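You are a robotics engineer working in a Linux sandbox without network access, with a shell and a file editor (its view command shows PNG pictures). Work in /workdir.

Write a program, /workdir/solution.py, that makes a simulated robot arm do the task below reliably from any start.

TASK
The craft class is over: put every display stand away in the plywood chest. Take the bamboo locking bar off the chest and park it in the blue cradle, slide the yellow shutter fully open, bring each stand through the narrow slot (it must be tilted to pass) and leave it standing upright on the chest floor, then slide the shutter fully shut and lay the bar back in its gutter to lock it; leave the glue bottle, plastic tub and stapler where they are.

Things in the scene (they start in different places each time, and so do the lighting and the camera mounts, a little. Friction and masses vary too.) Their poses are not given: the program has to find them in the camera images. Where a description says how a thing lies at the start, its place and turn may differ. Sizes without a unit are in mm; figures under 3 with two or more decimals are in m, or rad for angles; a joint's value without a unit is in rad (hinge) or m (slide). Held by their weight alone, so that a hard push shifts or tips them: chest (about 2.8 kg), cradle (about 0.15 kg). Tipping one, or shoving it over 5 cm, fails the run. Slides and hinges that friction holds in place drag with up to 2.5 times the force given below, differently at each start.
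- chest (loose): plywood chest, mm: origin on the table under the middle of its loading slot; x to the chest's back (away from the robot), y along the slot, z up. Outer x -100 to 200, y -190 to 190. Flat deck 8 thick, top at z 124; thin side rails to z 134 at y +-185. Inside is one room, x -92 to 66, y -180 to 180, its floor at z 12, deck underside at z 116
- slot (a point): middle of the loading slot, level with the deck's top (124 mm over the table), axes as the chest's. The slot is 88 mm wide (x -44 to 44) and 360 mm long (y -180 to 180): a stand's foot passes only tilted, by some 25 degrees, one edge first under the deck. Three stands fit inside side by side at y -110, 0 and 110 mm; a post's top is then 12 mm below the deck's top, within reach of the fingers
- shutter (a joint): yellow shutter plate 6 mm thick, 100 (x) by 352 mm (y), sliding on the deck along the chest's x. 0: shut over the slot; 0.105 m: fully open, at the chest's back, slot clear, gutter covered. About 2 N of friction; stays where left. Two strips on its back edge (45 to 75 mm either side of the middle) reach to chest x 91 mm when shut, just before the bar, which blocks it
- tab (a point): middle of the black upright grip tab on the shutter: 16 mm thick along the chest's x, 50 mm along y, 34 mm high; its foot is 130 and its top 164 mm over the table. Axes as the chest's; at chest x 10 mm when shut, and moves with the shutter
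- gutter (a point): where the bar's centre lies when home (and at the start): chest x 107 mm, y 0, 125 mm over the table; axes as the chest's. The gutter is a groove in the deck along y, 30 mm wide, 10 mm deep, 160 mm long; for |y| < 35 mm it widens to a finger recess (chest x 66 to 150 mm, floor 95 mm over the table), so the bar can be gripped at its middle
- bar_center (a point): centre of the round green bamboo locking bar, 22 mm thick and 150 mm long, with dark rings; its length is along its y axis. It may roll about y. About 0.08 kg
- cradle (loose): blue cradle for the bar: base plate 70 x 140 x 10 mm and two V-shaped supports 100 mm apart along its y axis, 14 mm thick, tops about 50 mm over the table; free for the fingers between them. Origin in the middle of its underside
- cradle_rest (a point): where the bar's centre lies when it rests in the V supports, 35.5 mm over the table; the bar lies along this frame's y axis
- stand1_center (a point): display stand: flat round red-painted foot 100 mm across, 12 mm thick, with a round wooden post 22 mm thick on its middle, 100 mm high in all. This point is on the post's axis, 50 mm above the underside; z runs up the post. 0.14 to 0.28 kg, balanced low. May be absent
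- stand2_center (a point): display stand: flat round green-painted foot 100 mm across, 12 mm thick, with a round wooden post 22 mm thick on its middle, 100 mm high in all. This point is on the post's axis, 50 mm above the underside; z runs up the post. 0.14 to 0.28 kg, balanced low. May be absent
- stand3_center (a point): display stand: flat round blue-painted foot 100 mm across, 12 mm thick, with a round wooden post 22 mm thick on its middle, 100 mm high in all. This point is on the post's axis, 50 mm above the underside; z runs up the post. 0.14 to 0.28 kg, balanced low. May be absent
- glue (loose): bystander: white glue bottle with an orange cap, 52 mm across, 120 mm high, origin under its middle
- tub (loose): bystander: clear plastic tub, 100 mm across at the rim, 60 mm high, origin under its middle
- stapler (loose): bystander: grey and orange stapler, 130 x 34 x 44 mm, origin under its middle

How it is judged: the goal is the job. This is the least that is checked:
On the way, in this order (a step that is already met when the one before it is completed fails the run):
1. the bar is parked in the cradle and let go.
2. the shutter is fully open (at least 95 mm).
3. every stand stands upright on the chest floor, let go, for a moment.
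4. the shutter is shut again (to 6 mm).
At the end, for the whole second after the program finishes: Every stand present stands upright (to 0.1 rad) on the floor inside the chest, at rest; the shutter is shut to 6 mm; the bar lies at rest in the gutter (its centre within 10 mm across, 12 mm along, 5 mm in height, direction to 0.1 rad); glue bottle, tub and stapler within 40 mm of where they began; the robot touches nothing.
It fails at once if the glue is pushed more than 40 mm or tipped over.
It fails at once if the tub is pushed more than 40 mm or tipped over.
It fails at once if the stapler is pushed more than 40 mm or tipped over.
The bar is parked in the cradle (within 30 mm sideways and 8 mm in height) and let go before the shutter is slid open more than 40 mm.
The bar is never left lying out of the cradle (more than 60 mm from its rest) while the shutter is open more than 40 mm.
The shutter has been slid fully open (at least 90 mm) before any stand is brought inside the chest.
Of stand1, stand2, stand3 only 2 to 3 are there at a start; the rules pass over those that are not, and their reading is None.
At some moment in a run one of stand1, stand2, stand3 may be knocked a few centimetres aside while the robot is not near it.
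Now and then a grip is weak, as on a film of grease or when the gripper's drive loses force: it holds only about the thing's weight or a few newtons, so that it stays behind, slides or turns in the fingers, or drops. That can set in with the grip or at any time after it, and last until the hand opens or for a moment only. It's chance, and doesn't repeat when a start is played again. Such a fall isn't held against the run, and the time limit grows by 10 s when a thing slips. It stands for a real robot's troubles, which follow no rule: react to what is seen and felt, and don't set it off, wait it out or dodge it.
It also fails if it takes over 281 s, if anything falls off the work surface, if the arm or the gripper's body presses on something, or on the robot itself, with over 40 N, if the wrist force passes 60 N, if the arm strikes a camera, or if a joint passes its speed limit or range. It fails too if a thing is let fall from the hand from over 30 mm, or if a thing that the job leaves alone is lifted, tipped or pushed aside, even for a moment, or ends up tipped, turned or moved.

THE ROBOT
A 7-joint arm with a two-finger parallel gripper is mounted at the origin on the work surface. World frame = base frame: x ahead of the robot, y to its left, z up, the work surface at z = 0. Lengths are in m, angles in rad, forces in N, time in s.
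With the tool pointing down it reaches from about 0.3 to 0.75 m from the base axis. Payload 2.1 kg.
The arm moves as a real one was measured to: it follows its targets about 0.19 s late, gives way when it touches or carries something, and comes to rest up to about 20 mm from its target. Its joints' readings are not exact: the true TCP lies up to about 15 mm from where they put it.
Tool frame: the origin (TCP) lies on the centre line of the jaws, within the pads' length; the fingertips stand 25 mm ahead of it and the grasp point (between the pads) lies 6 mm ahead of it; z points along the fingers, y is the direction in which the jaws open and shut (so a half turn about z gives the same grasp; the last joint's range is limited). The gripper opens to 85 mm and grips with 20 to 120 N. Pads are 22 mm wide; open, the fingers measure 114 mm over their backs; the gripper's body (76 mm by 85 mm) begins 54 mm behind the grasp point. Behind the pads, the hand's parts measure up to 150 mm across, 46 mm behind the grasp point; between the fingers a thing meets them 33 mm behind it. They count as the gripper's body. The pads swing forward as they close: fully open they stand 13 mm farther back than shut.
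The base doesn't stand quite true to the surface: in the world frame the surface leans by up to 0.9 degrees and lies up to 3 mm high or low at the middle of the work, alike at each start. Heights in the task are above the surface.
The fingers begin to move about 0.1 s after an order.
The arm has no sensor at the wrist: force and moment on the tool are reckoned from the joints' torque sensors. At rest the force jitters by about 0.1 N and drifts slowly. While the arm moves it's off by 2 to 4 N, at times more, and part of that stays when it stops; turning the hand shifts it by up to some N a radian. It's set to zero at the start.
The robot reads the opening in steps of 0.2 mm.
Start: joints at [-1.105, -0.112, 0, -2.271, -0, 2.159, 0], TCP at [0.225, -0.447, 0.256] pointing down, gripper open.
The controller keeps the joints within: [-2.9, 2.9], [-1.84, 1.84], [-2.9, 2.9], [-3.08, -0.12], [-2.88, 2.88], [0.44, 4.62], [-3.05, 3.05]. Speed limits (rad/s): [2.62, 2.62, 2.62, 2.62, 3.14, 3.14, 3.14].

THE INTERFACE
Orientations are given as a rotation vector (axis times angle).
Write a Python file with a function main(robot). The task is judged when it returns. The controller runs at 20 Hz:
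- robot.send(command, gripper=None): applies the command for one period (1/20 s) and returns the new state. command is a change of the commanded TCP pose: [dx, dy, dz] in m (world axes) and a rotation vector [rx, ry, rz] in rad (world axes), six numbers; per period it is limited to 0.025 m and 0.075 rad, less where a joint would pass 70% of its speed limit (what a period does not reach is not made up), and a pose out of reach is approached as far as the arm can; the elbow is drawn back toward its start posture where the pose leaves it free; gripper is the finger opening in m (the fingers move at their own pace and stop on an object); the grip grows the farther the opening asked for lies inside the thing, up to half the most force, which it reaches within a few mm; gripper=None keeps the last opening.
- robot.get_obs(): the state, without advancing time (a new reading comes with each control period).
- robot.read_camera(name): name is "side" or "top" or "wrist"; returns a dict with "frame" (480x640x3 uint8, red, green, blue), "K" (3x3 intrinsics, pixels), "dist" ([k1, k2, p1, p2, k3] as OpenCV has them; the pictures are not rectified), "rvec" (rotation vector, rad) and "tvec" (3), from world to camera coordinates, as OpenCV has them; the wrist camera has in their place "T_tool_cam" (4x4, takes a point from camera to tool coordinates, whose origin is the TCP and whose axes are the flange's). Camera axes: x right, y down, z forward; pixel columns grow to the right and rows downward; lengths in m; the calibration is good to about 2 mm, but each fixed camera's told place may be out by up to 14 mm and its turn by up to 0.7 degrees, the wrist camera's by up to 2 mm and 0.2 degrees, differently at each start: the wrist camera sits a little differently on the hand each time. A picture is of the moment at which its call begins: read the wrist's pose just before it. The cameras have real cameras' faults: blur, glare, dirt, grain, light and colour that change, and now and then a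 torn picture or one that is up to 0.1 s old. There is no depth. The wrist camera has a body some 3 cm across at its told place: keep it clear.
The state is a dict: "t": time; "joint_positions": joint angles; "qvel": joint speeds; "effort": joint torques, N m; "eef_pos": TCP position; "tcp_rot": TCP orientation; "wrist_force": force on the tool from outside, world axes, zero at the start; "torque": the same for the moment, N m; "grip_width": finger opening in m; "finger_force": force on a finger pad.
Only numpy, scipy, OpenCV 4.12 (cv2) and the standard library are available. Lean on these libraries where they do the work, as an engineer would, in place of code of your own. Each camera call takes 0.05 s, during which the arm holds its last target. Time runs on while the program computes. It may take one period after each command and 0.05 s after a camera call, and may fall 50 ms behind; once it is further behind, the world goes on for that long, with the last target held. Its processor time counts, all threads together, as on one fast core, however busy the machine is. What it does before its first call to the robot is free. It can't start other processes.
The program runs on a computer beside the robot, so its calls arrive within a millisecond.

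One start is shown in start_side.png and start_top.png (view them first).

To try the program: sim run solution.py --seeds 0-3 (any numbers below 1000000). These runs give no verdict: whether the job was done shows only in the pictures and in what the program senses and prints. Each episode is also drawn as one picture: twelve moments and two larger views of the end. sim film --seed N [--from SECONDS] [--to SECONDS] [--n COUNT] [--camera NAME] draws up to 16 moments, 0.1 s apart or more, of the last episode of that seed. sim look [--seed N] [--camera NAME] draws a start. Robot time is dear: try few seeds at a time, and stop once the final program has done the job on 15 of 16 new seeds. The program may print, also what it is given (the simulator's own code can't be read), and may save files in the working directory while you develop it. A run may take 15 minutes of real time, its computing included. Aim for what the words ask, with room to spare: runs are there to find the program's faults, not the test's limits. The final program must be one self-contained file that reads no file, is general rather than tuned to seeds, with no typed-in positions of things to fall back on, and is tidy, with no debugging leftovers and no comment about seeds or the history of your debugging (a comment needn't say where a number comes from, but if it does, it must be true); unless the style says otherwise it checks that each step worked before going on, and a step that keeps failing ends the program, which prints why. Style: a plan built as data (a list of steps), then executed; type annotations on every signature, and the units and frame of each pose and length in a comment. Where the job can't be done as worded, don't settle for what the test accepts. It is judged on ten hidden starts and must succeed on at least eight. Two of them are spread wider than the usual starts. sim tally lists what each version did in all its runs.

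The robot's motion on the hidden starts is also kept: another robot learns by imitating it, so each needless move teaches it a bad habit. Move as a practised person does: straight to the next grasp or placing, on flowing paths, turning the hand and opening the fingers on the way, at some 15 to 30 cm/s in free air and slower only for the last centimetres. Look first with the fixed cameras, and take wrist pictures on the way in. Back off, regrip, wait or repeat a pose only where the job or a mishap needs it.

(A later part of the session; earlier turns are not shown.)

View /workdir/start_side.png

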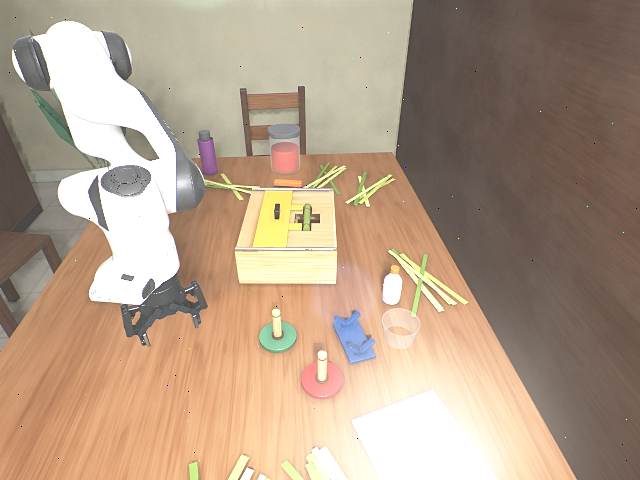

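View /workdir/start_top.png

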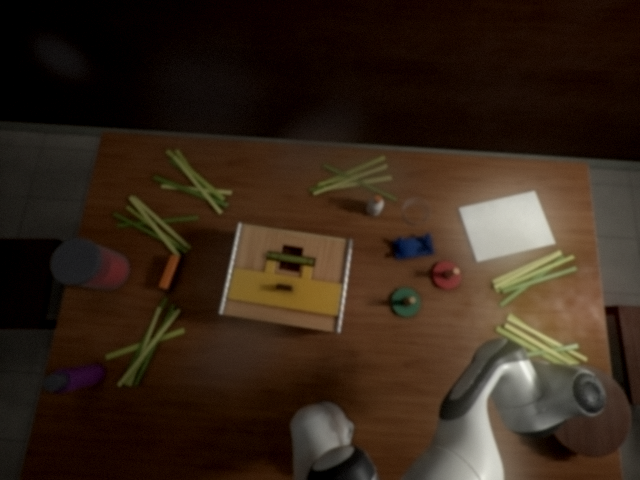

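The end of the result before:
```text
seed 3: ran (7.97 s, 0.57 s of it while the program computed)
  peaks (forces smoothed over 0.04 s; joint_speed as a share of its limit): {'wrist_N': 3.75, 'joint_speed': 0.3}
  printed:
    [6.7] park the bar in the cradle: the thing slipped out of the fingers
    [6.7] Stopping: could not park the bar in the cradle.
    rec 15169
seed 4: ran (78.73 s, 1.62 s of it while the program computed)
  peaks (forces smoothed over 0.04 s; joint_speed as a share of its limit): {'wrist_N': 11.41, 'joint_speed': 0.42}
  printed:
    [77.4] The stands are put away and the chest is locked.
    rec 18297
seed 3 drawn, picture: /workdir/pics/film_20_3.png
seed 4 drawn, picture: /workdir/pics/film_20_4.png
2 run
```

```bash
cd /workdir; python3 rep.py 15169 ticks 5.3 7; python3 rep.py 18297 plot; python3 ident2.py 18297 15169 | tail -6
```

View /workdir/pics/p.png

View /workdir/pics/film_20_4.png

```text
5.33 [506.6 268.9 160.2 -88.5   0.1  -0.1] err [ 1.7  0.3 -2.   0.   0.1 -0.1] trim [0.5 1.  0.8] F [ 1.1 -0.7  1.5] 42.0 0
5.38 [506.1 269.  154.9 -88.5   0.1  -0.2] err [ 1.1  0.4 -3.2  0.   0.1 -0.2] trim [0.3 1.  1.1] F [ 1.2 -0.4 -0. ] 42.0 0
5.42 [505.6 269.1 150.3 -88.5   0.2  -0.3] err [ 0.7  0.4 -4.   0.   0.2 -0.3] trim [0.2 0.9 1.5] F [1.3 0.6 0.3] 42.0 0
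5.47 [505.3 269.1 146.5 -88.5   0.2  -0.4] err [ 0.4  0.4 -4.4 -0.   0.2 -0.4] trim [0.1 0.9 2. ] F [1.7 0.4 0.8] 42.0 0
5.53 [505.2 269.1 143.7 -88.5   0.1  -0.5] err [ 0.3  0.4 -4.3 -0.   0.1 -0.5] trim [0.  0.8 2.5] F [ 2.8  1.2 -0.9] 42.0 0
5.58 [505.3 269.  142.  -88.5   0.1  -0.5] err [ 0.3  0.3 -3.8  0.   0.1 -0.5] trim [0.  0.8 3.1] F [2.2 1.5 0.8] 42.0 0
5.62 [505.5 268.9 141.3 -88.5   0.   -0.4] err [ 0.5  0.2 -2.8  0.   0.  -0.4] trim [-0.   0.7  3.5] F [ 2.5  0.7 -0.2] 42.0 0
5.67 [505.8 268.9 141.1 -88.5  -0.   -0.3] err [ 0.8  0.2 -1.9  0.  -0.  -0.3] trim [-0.1  0.7  3.9] F [2.8 0.4 1.4] 42.0 0
5.72 [506.  269.  140.8 -88.4  -0.1  -0.3] err [ 1.   0.3 -1.4  0.1 -0.1 -0.3] trim [-0.1  0.7  3.9] F [3.2 0.3 1.8] 42.0 0
5.78 [506.2 269.1 140.6 -88.4  -0.2  -0.2] err [ 1.3  0.4 -1.2  0.1 -0.2 -0.2] trim [-0.1  0.7  3.9] F [3.1 0.4 1.4] 42.0 0
5.83 [506.4 269.1 140.4 -88.4  -0.2  -0.1] err [ 1.4  0.4 -1.2  0.1 -0.2 -0.1] trim [-0.1  0.7  3.9] F [3.4 0.8 1.3] 36.0 0
5.88 [506.5 269.1 140.2 -88.4  -0.3  -0.1] err [ 1.5  0.4 -1.4  0.1 -0.3 -0.1] trim [-0.1  0.7  3.9] F [2.4 0.5 0.2] 28.7 0
5.92 [506.5 269.  139.9 -88.3  -0.4  -0. ] err [ 1.6  0.3 -1.6  0.1 -0.4 -0. ] trim [-0.1  0.7  3.9] F [ 0.8 -0.1  6.4] 21.4 16
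5.97 [506.9 268.9 140.4 -88.3  -0.4   0.1] err [ 2.   0.2 -1.1  0.1 -0.4  0.1] trim [-0.1  0.7  3.9] F [ 2.5  0.5 -0.5] 20.3 59
6.03 [507.  268.7 140.3 -88.3  -0.5   0.1] err [ 2.1 -0.  -1.2  0.2 -0.5  0.1] trim [-0.1  0.7  3.9] F [ 1.4  2.1 -0.3] 20.3 59
6.08 [507.1 268.5 140.2 -88.3  -0.6   0.1] err [ 2.2 -0.2 -1.4  0.2 -0.6  0.1] trim [-0.4  0.7  4. ] F [1.5 2.4 1.4] 20.3 59
6.12 [507.2 268.5 140.2 -88.3  -0.6   0.2] err [ 2.3 -0.2 -1.4  0.2 -0.6  0.2] trim [-0.6  0.7  4.2] F [0.9 2.9 1.6] 20.3 59
6.17 [507.2 268.5 140.2 -88.4  -0.7   0.2] err [ 2.2 -0.2 -1.4  0.1 -0.7  0.2] trim [-0.9  0.7  4.4] F [1.7 3.  0.5] 20.5 46
6.22 [507.1 268.5 140.  -88.4  -0.7   0.2] err [ 2.1 -0.2 -1.7  0.  -0.7  0.2] trim [-1.2  0.8  4.6] F [1.2 2.  1.4] 21.7 8
6.28 [507.1 268.5 140.  -88.5  -0.7   0.1] err [ 2.1 -0.2 -1.9 -0.1 -0.7  0.1] trim [-1.5  0.8  4.8] F [1.7 1.6 0.8] 21.9 2
6.33 [507.1 268.5 140.3 -88.7  -0.6   0.1] err [ 2.1 -0.1 -2.3 -0.2 -0.6  0.1] trim [-1.7  0.8  5. ] F [1.7 2.  0.9] 21.9 2
6.38 [507.3 268.7 141.2 -88.8  -0.5   0.2] err [ 2.2  0.  -2.6 -0.4 -0.5  0.2] trim [-2.   0.8  5.3] F [ 0.9  2.2 -0.9] 21.9 2
6.42 [507.7 269.1 143.  -89.   -0.4   0.3] err [ 2.3  0.4 -2.7 -0.6 -0.3  0.3] trim [-2.3  0.8  5.6] F [-0.6 -0.4  0.2] 22.1 2
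6.47 [507.6 269.4 145.9 -89.1  -0.3   0.4] err [ 2.1  0.7 -2.8 -0.7 -0.2  0.3] trim [-2.6  0.8  6. ] F [ 0.1  0.3 -1.6] 22.1 2
6.53 [507.7 269.6 150.4 -89.1  -0.3   0.4] err [ 1.9  1.  -2.4 -0.7 -0.1  0.4] trim [-2.8  0.7  6.3] F [ 0.1  1.5 -1.8] 22.1 2
6.58 [507.8 269.4 156.8 -89.   -0.3   0.4] err [ 1.7  1.  -1.5 -0.6 -0.   0.3] trim [-3.1  0.6  6.6] F [ 1.4  1.6 -1.8] 22.1 1
6.62 [508.1 268.9 164.9 -88.9  -0.3   0.4] err [ 1.8  0.9  0.  -0.5  0.   0.3] trim [-3.3  0.4  6.8] F [ 0.8  2.9 -1.5] 18.5 0
6.67 [508.8 267.6 174.3 -88.8  -0.4   0.4] err [ 2.1  0.8  2.1 -0.4  0.   0.3] trim [-3.5  0.3  6.8] F [ 0.6  0.7 -0.6] 10.5 0
   lag [] fric []
0.04 19 [2.84  1.598 1.899 0.261 0.435 0.401]
0.04 26 [2.7   1.592 1.966 0.214 0.356 0.326]
   step [-0.213  0.053  0.267  0.419  0.715  0.696  0.797  1.014  1.096  1.132  1.095  1.   ] 
   lag [-0.013  0.043 -0.04   0.038 -0.033  0.03  -0.026] fric [ 0.971 -0.704 -0.21   0.391  9.629  6.881 11.4  ]
0.04 33 [2.341 1.545 2.031 0.213 0.333 0.332]
```

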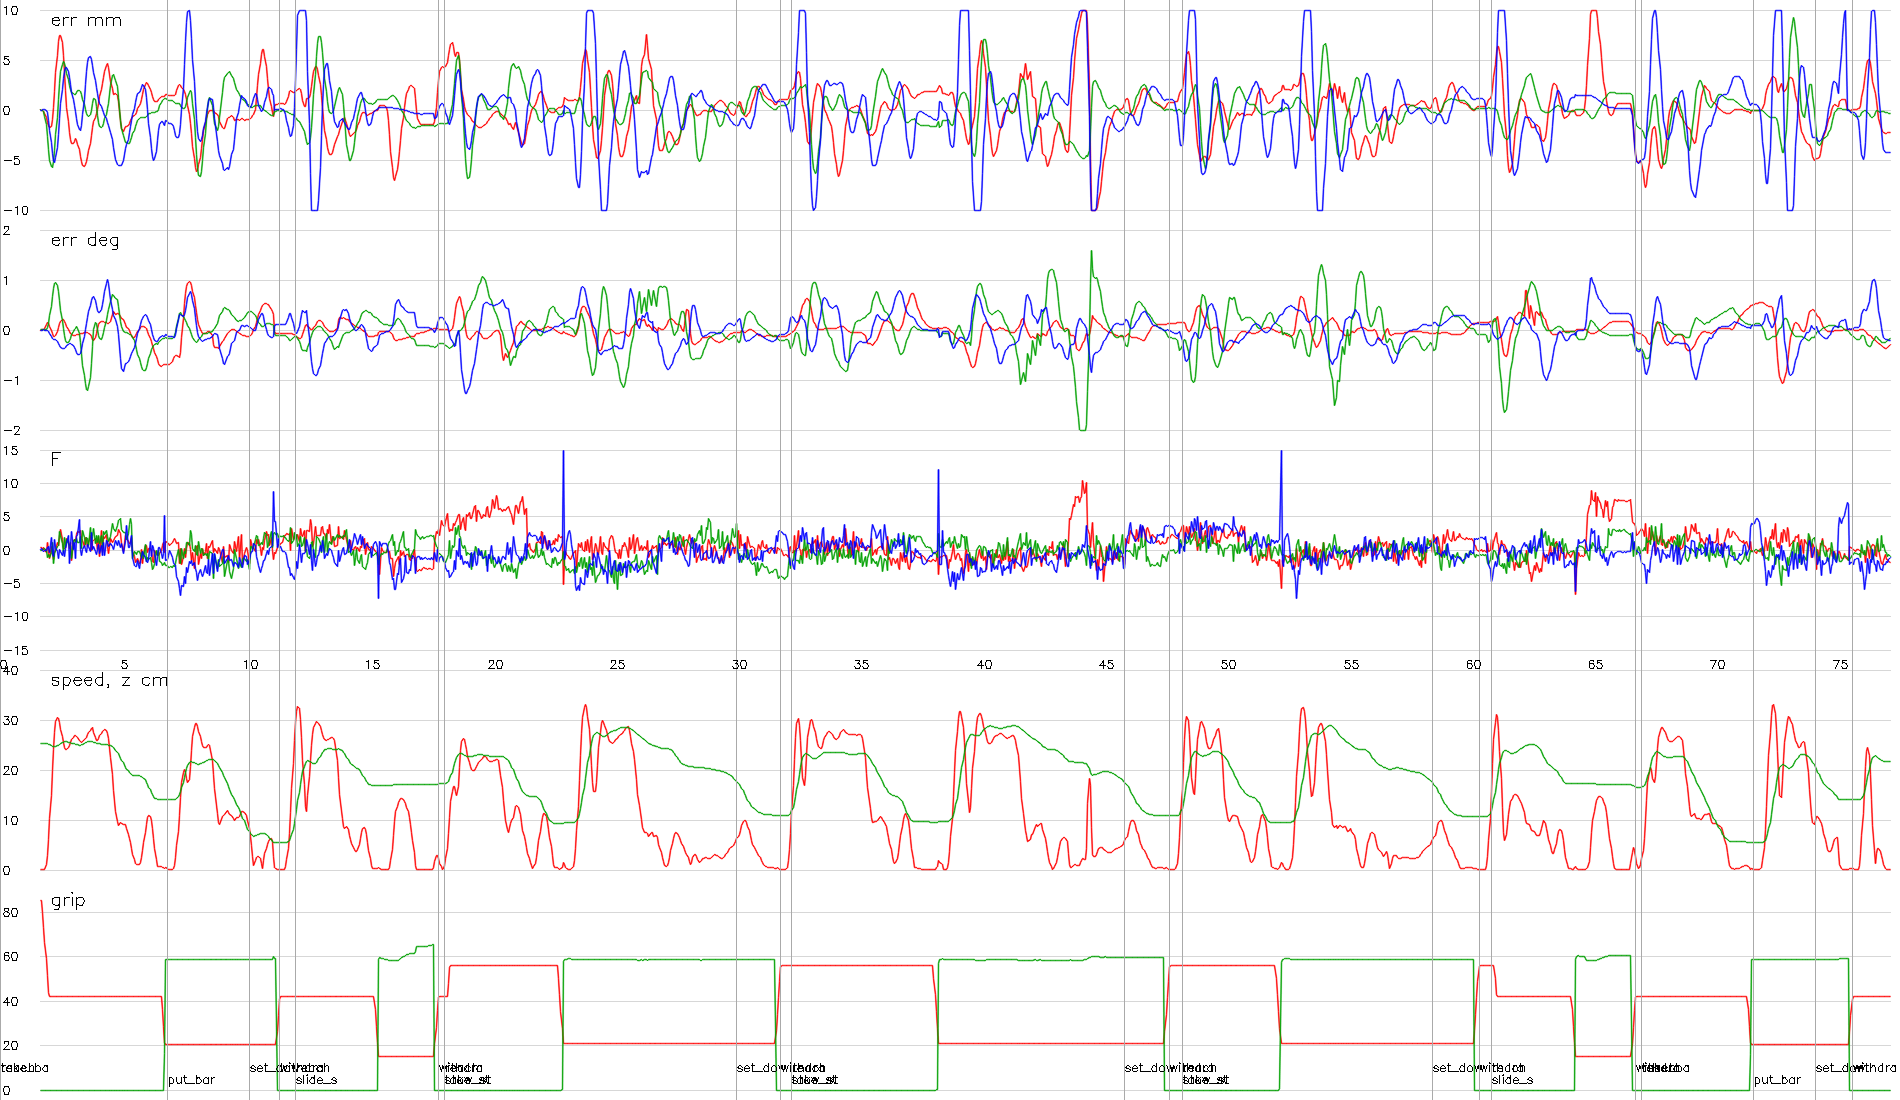

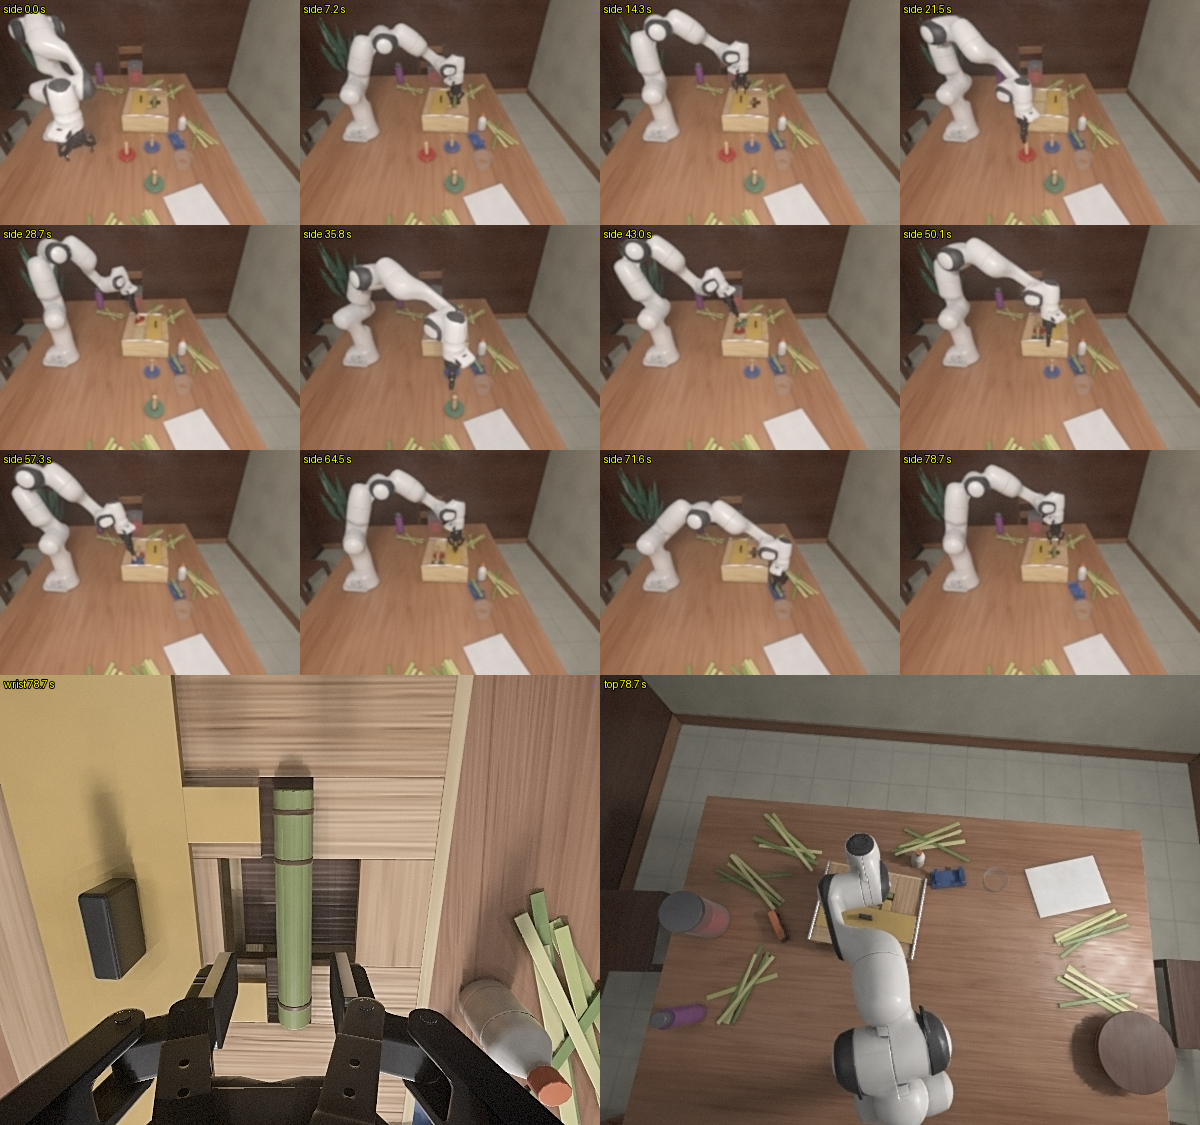

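```bash
cd /workdir; python3 - <<'E'
s=open('ident2.py').read()
s=s[:s.index('for v0 in')]+'''
from scipy.signal import cont2discrete
def G(w,z,d):
    b,a,_=cont2discrete(([w*w],[1,2*z*w,w*w]),.05);h=lfilter(b.ravel(),a,np.r_[1,np.zeros(25)])[1:]
    return np.convolve(h,[1-d,d]) if d<=1 else np.convolve(h,[0,2-d,d-1])
res=[]
for tr in (.003,.008,.016):
  Fs=[]
  for U,Y,J,Ji,O in D:
    dU=np.diff(U,axis=0,prepend=U[:1]);dU=lfilter([.5,.5],1,dU,axis=0)
    qd=np.einsum('tij,tj->ti',Ji,dU/.05);z=np.zeros(7);Z=[]
    for v in qd: z=z+(np.sign(v)-z)*np.minimum(1,abs(v)*.05/tr);Z.append(z)
    Fs.append(np.concatenate([J*qd[:,None],J*np.array(Z)[:,None],J*np.diff(qd,axis=0,prepend=qd[:1])[:,None]/.05],2))
  for w in (7,8,9,10,12):
   for z in (.5,.6,.7,.85):
    for d in (0,.5,1,1.5):
      h=G(w,z,d);X=np.concatenate([hp(lfilter(h,1,F,axis=0)) for F in Fs]);E=np.concatenate([hp(lfilter(h,1,U-U[0],axis=0)+U[0]-Y) for U,Y,*_ in D])
      for n in (14,21):
        A=(X[...,:n]*W[:,None]).reshape(-1,n);lam=np.diag(([.03]*7+[.05]*7+[.2]*7)[:n])
        c=np.linalg.lstsq(np.r_[A,lam],np.r_[(E*W).ravel(),np.zeros(n)],rcond=None)[0];r=E-X[...,:n]@c
        res.append((np.sum((r*W)**2)+np.sum((lam@c)**2),n,tr,w,z,d,r.std(0)*sc,c))
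for n in (14,21):
  for r in sorted([r for r in res if r[1]==n],key=lambda r:r[0])[:3]: print(r[:7]);print(r[7].reshape(-1,7)*1e3);print(G(*r[3:6])[:16])
'''
open('ident3.py','w').write(s)
E
OMP_NUM_THREADS=1 python3 ident3.py 18297 15169; python3 rep.py 18297 looks | grep -E "chest|green"|tail -42
```

```text
(np.float64(0.034088832186084966), 14, 0.016, 12, 0.6, 1.5, array([2.503, 1.402, 2.179, 0.182, 0.306, 0.259]))
[[28.506 82.497  7.842 81.669  9.942 70.93  18.932]
 [ 1.784  0.972 -1.148  2.07  12.375 10.858 15.098]]
[ 0.     0.07   0.211  0.282  0.246  0.167  0.087  0.027 -0.009 -0.025 -0.026 -0.02  -0.012 -0.005 -0.001  0.002]
(np.float64(0.0342826305579656), 14, 0.016, 12, 0.5, 1.5, array([2.605, 1.353, 2.045, 0.196, 0.322, 0.27 ]))
[[45.453 94.777 24.181 94.361 24.039 84.722 35.331]
 [ 1.642  1.358 -0.875  2.234 12.348 10.299 14.738]]
[ 0.     0.072  0.224  0.308  0.273  0.182  0.084  0.008 -0.035 -0.05  -0.045 -0.03  -0.014 -0.002  0.006  0.008]
(np.float64(0.03428580517279743), 14, 0.016, 12, 0.6, 1, array([2.566, 1.419, 2.077, 0.185, 0.316, 0.268]))
[[ 54.757 107.092  32.892 105.729  32.776  94.175  43.606]
 [  1.7     0.904  -1.119   2.069  12.355  10.708  14.759]]
[ 0.     0.14   0.282  0.281  0.211  0.124  0.051  0.003 -0.022 -0.028 -0.024 -0.016 -0.008 -0.002  0.001  0.002]
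(np.float64(0.031481024108822385), 21, 0.016, 10, 0.7, 1.5, array([2.448, 1.226, 2.114, 0.187, 0.29 , 0.248]))
[[-18.87   37.034 -35.328  39.387 -26.942  32.301 -22.568]
 [  2.255   1.93   -0.206   2.81   12.402  11.416  16.697]
 [  6.269   5.074   2.499   2.241  -4.031   0.528  -1.619]]
[ 0.     0.049  0.153  0.216  0.21   0.17   0.12   0.074  0.038  0.014 -0.001 -0.008 -0.01  -0.009 -0.007 -0.005]
(np.float64(0.031519818420934154), 21, 0.016, 12, 0.7, 1.5, array([2.424, 1.262, 2.124, 0.185, 0.29 , 0.251]))
[[  7.668  65.379 -10.34   66.278  -4.164  57.567   1.752]
 [  2.061   1.45   -0.223   2.513  12.413  11.216  16.406]
 [  6.571   3.769   3.948   1.481  -2.844  -0.351  -0.572]]
[ 0.     0.067  0.199  0.259  0.224  0.156  0.09   0.04   0.009 -0.007 -0.012 -0.011 -0.008 -0.005 -0.002 -0.001]
(np.float64(0.031530409824629166), 21, 0.016, 10, 0.85, 1.5, array([2.432, 1.236, 2.139, 0.19 , 0.286, 0.245]))
[[-50.198   9.921 -64.794  12.721 -56.369   5.541 -52.469]
 [  2.456   1.91   -0.356   3.076  12.888  12.216  17.362]
 [  8.991   8.91    4.371   5.748  -2.792   3.776   0.418]]
[ 0.     0.047  0.142  0.194  0.185  0.15   0.111  0.075  0.048  0.028  0.015  0.007  0.003  0.    -0.001 -0.001]
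3 4.72 wrist [567.4 139.  244.5] chest [494.7 171.9   3.7  -5.2  -1.4   0.1] 0.0 q 0.76
4 4.92 wrist [578.2 155.3 232.2] chest [494.5 172.4   3.5  -5.3  -1.4   0.2] 0.0 q 0.72
5 5.12 wrist [582.  157.6 214.3] chest [494.4 173.2   3.2  -5.3  -1.5   0.3] 0.0 q 0.69
14 13.77 wrist [538.2 112.8 241.8] chest [494.6 172.4   5.4  -5.1  -1.2  -0.2] 0.0 q 0.7
15 13.97 wrist [515.  149.6 241.8] chest [494.6 171.8   6.3  -5.   -1.2  -0.1] 0.0 q 0.73
16 14.17 wrist [504.  164.3 232.8] chest [493.4 173.3   4.4  -5.2  -1.3  -0.3] 0.0 q 0.69
22 26.02 wrist [488.7 194.1 277.9] chest [493.8 169.1  10.4  -5.2  -0.4  -0.2] 103.7 q 0.68
23 26.22 wrist [492.  228.3 268.1] chest [494.2 171.5  10.1  -5.   -0.4  -0. ] 103.7 q 0.69
24 26.42 wrist [495.6 246.7 261.7] chest [493.6 172.9  10.4  -5.   -0.3   0.1] 103.7 q 0.68
25 26.62 wrist [492.4 257.8 253.7] chest [491.2 173.3  13.2  -5.1  -0.2   0. ] 103.7 q 0.59
26 26.82 wrist [485.  268.4 248.9] chest [489.1 174.6  14.2  -4.9  -0.1   0.1] 103.7 q 0.52
27 35.37 wrist [ 526.7 -362.9  234. ] green [ 552.2 -444.6    7.9    1.7    0.     0. ] 0.0 q 0.99
28 35.57 wrist [ 527.1 -406.9  228.6] green [ 550.8 -443.9    7.8    1.7    0.    -0.1] 0.0 q 0.96
29 35.77 wrist [ 528.5 -426.3  213.6] green [ 550.3 -443.5    7.1    1.7    0.1   -0.2] 0.0 q 0.92
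30 35.97 wrist [ 532.6 -430.6  195.4] green [ 549.9 -443.1    7.5    1.7    0.1   -0.2] 0.0 q 0.93
31 36.17 wrist [ 540.4 -433.3  176.1] green [ 549.5 -442.7    8.2    1.7    0.1   -0.2] 0.0 q 0.9
32 41.72 wrist [492.7  81.3 286.9] chest [493.5 169.6   7.6  -5.2  -0.3  -0.1] 103.7 q 0.66
32 41.72 wrist [492.7  81.3 286.9] green [  -2.8    2.5   89.4    0.     1.7 -180. ] 0.0 q 0.8
33 41.92 wrist [489.5 115.5 279.5] chest [494.  171.6   8.8  -5.2  -0.5  -0.1] 103.7 q 0.65
33 41.92 wrist [489.5 115.5 279.5] green [ -2.7   2.4  88.9   0.    2.2 180. ] 0.0 q 0.81
34 42.12 wrist [485.9 127.8 270.7] chest [493.5 173.1   9.9  -5.1  -0.5  -0.1] 103.7 q 0.64
34 42.12 wrist [485.9 127.8 270.7] green [ -2.7   2.4  89.    0.    2.1 179.9] 0.0 q 0.79
35 42.32 wrist [481.1 135.6 263.6] chest [493.6 174.7  10.3  -5.4  -0.7  -0.5] 103.7 q 0.54
35 42.32 wrist [481.1 135.6 263.6] green [ -2.7   2.3  89.3   0.    1.9 179.8] 0.0 q 0.73
36 42.52 wrist [475.8 149.4 256.3] chest [489.8 171.3  14.1  -5.1  -0.4  -0.4] 103.7 q 0.53
36 42.52 wrist [475.8 149.4 256.3] green [ -2.8   2.3  89.1   0.    1.8 179.8] 0.0 q 0.72
37 42.72 wrist [470.8 164.1 247.7] chest [487.9 171.8  14.8  -5.   -0.4  -0.3] 103.7 q 0.53
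37 42.72 wrist [470.8 164.1 247.7] green [ -2.9   2.3  89.2   0.    1.4 179.8] 0.0 q 0.79
43 54.37 wrist [490.5 -24.9 287.4] chest [489.6 167.8   6.5  -5.3  -0.3  -0.2] 103.7 q 0.8
44 54.57 wrist [476.7  -0.7 287.4] chest [489.7 169.1   8.1  -5.3  -0.3  -0.1] 103.7 q 0.84
45 54.77 wrist [470.8   8.9 275.5] chest [489.5 170.3   9.5  -5.1  -0.6  -0. ] 103.7 q 0.79
46 54.97 wrist [467.   20.3 263.8] chest [487.2 171.4  12.3  -5.1  -0.3  -0.3] 103.7 q 0.73
47 55.17 wrist [463.4  34.6 255.9] chest [486.9 173.3  12.5  -5.1  -0.3  -0.1] 103.7 q 0.73
48 55.37 wrist [458.9  46.7 248.2] chest [486.7 174.8  12.5  -5.2  -0.4  -0.1] 103.7 q 0.72
49 62.32 wrist [548.6 122.1 243.9] chest [492.4 172.5   5.6  -5.1  -1.5   0.2] 103.7 q 0.71
50 62.52 wrist [564.4 137.9 248.9] chest [492.7 172.4   4.6  -5.2  -1.7   0.1] 103.7 q 0.73
51 62.72 wrist [577.5 149.6 250.9] chest [492.8 172.9   4.4  -5.3  -1.5   0. ] 103.7 q 0.64
52 62.92 wrist [590.3 157.  248.2] chest [491.7 172.9   5.3  -5.1  -0.7   0.2] 103.7 q 0.67
53 63.12 wrist [596.1 160.7 236.3] chest [491.3 172.8   5.   -5.2  -0.6  -0. ] 103.7 q 0.66
60 73.87 wrist [617.  103.2 231.9] chest [490.6 170.8   2.2  -5.   -0.6   0.2] 0.5 q 0.55
61 74.07 wrist [601.3 144.3 225.7] chest [491.9 172.6   1.5  -5.5  -1.2   0.1] 0.5 q 0.56
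62 74.27 wrist [593.  158.4 211.2] chest [492.  173.7   1.4  -5.5  -1.5   0.4] 0.5 q 0.58
```

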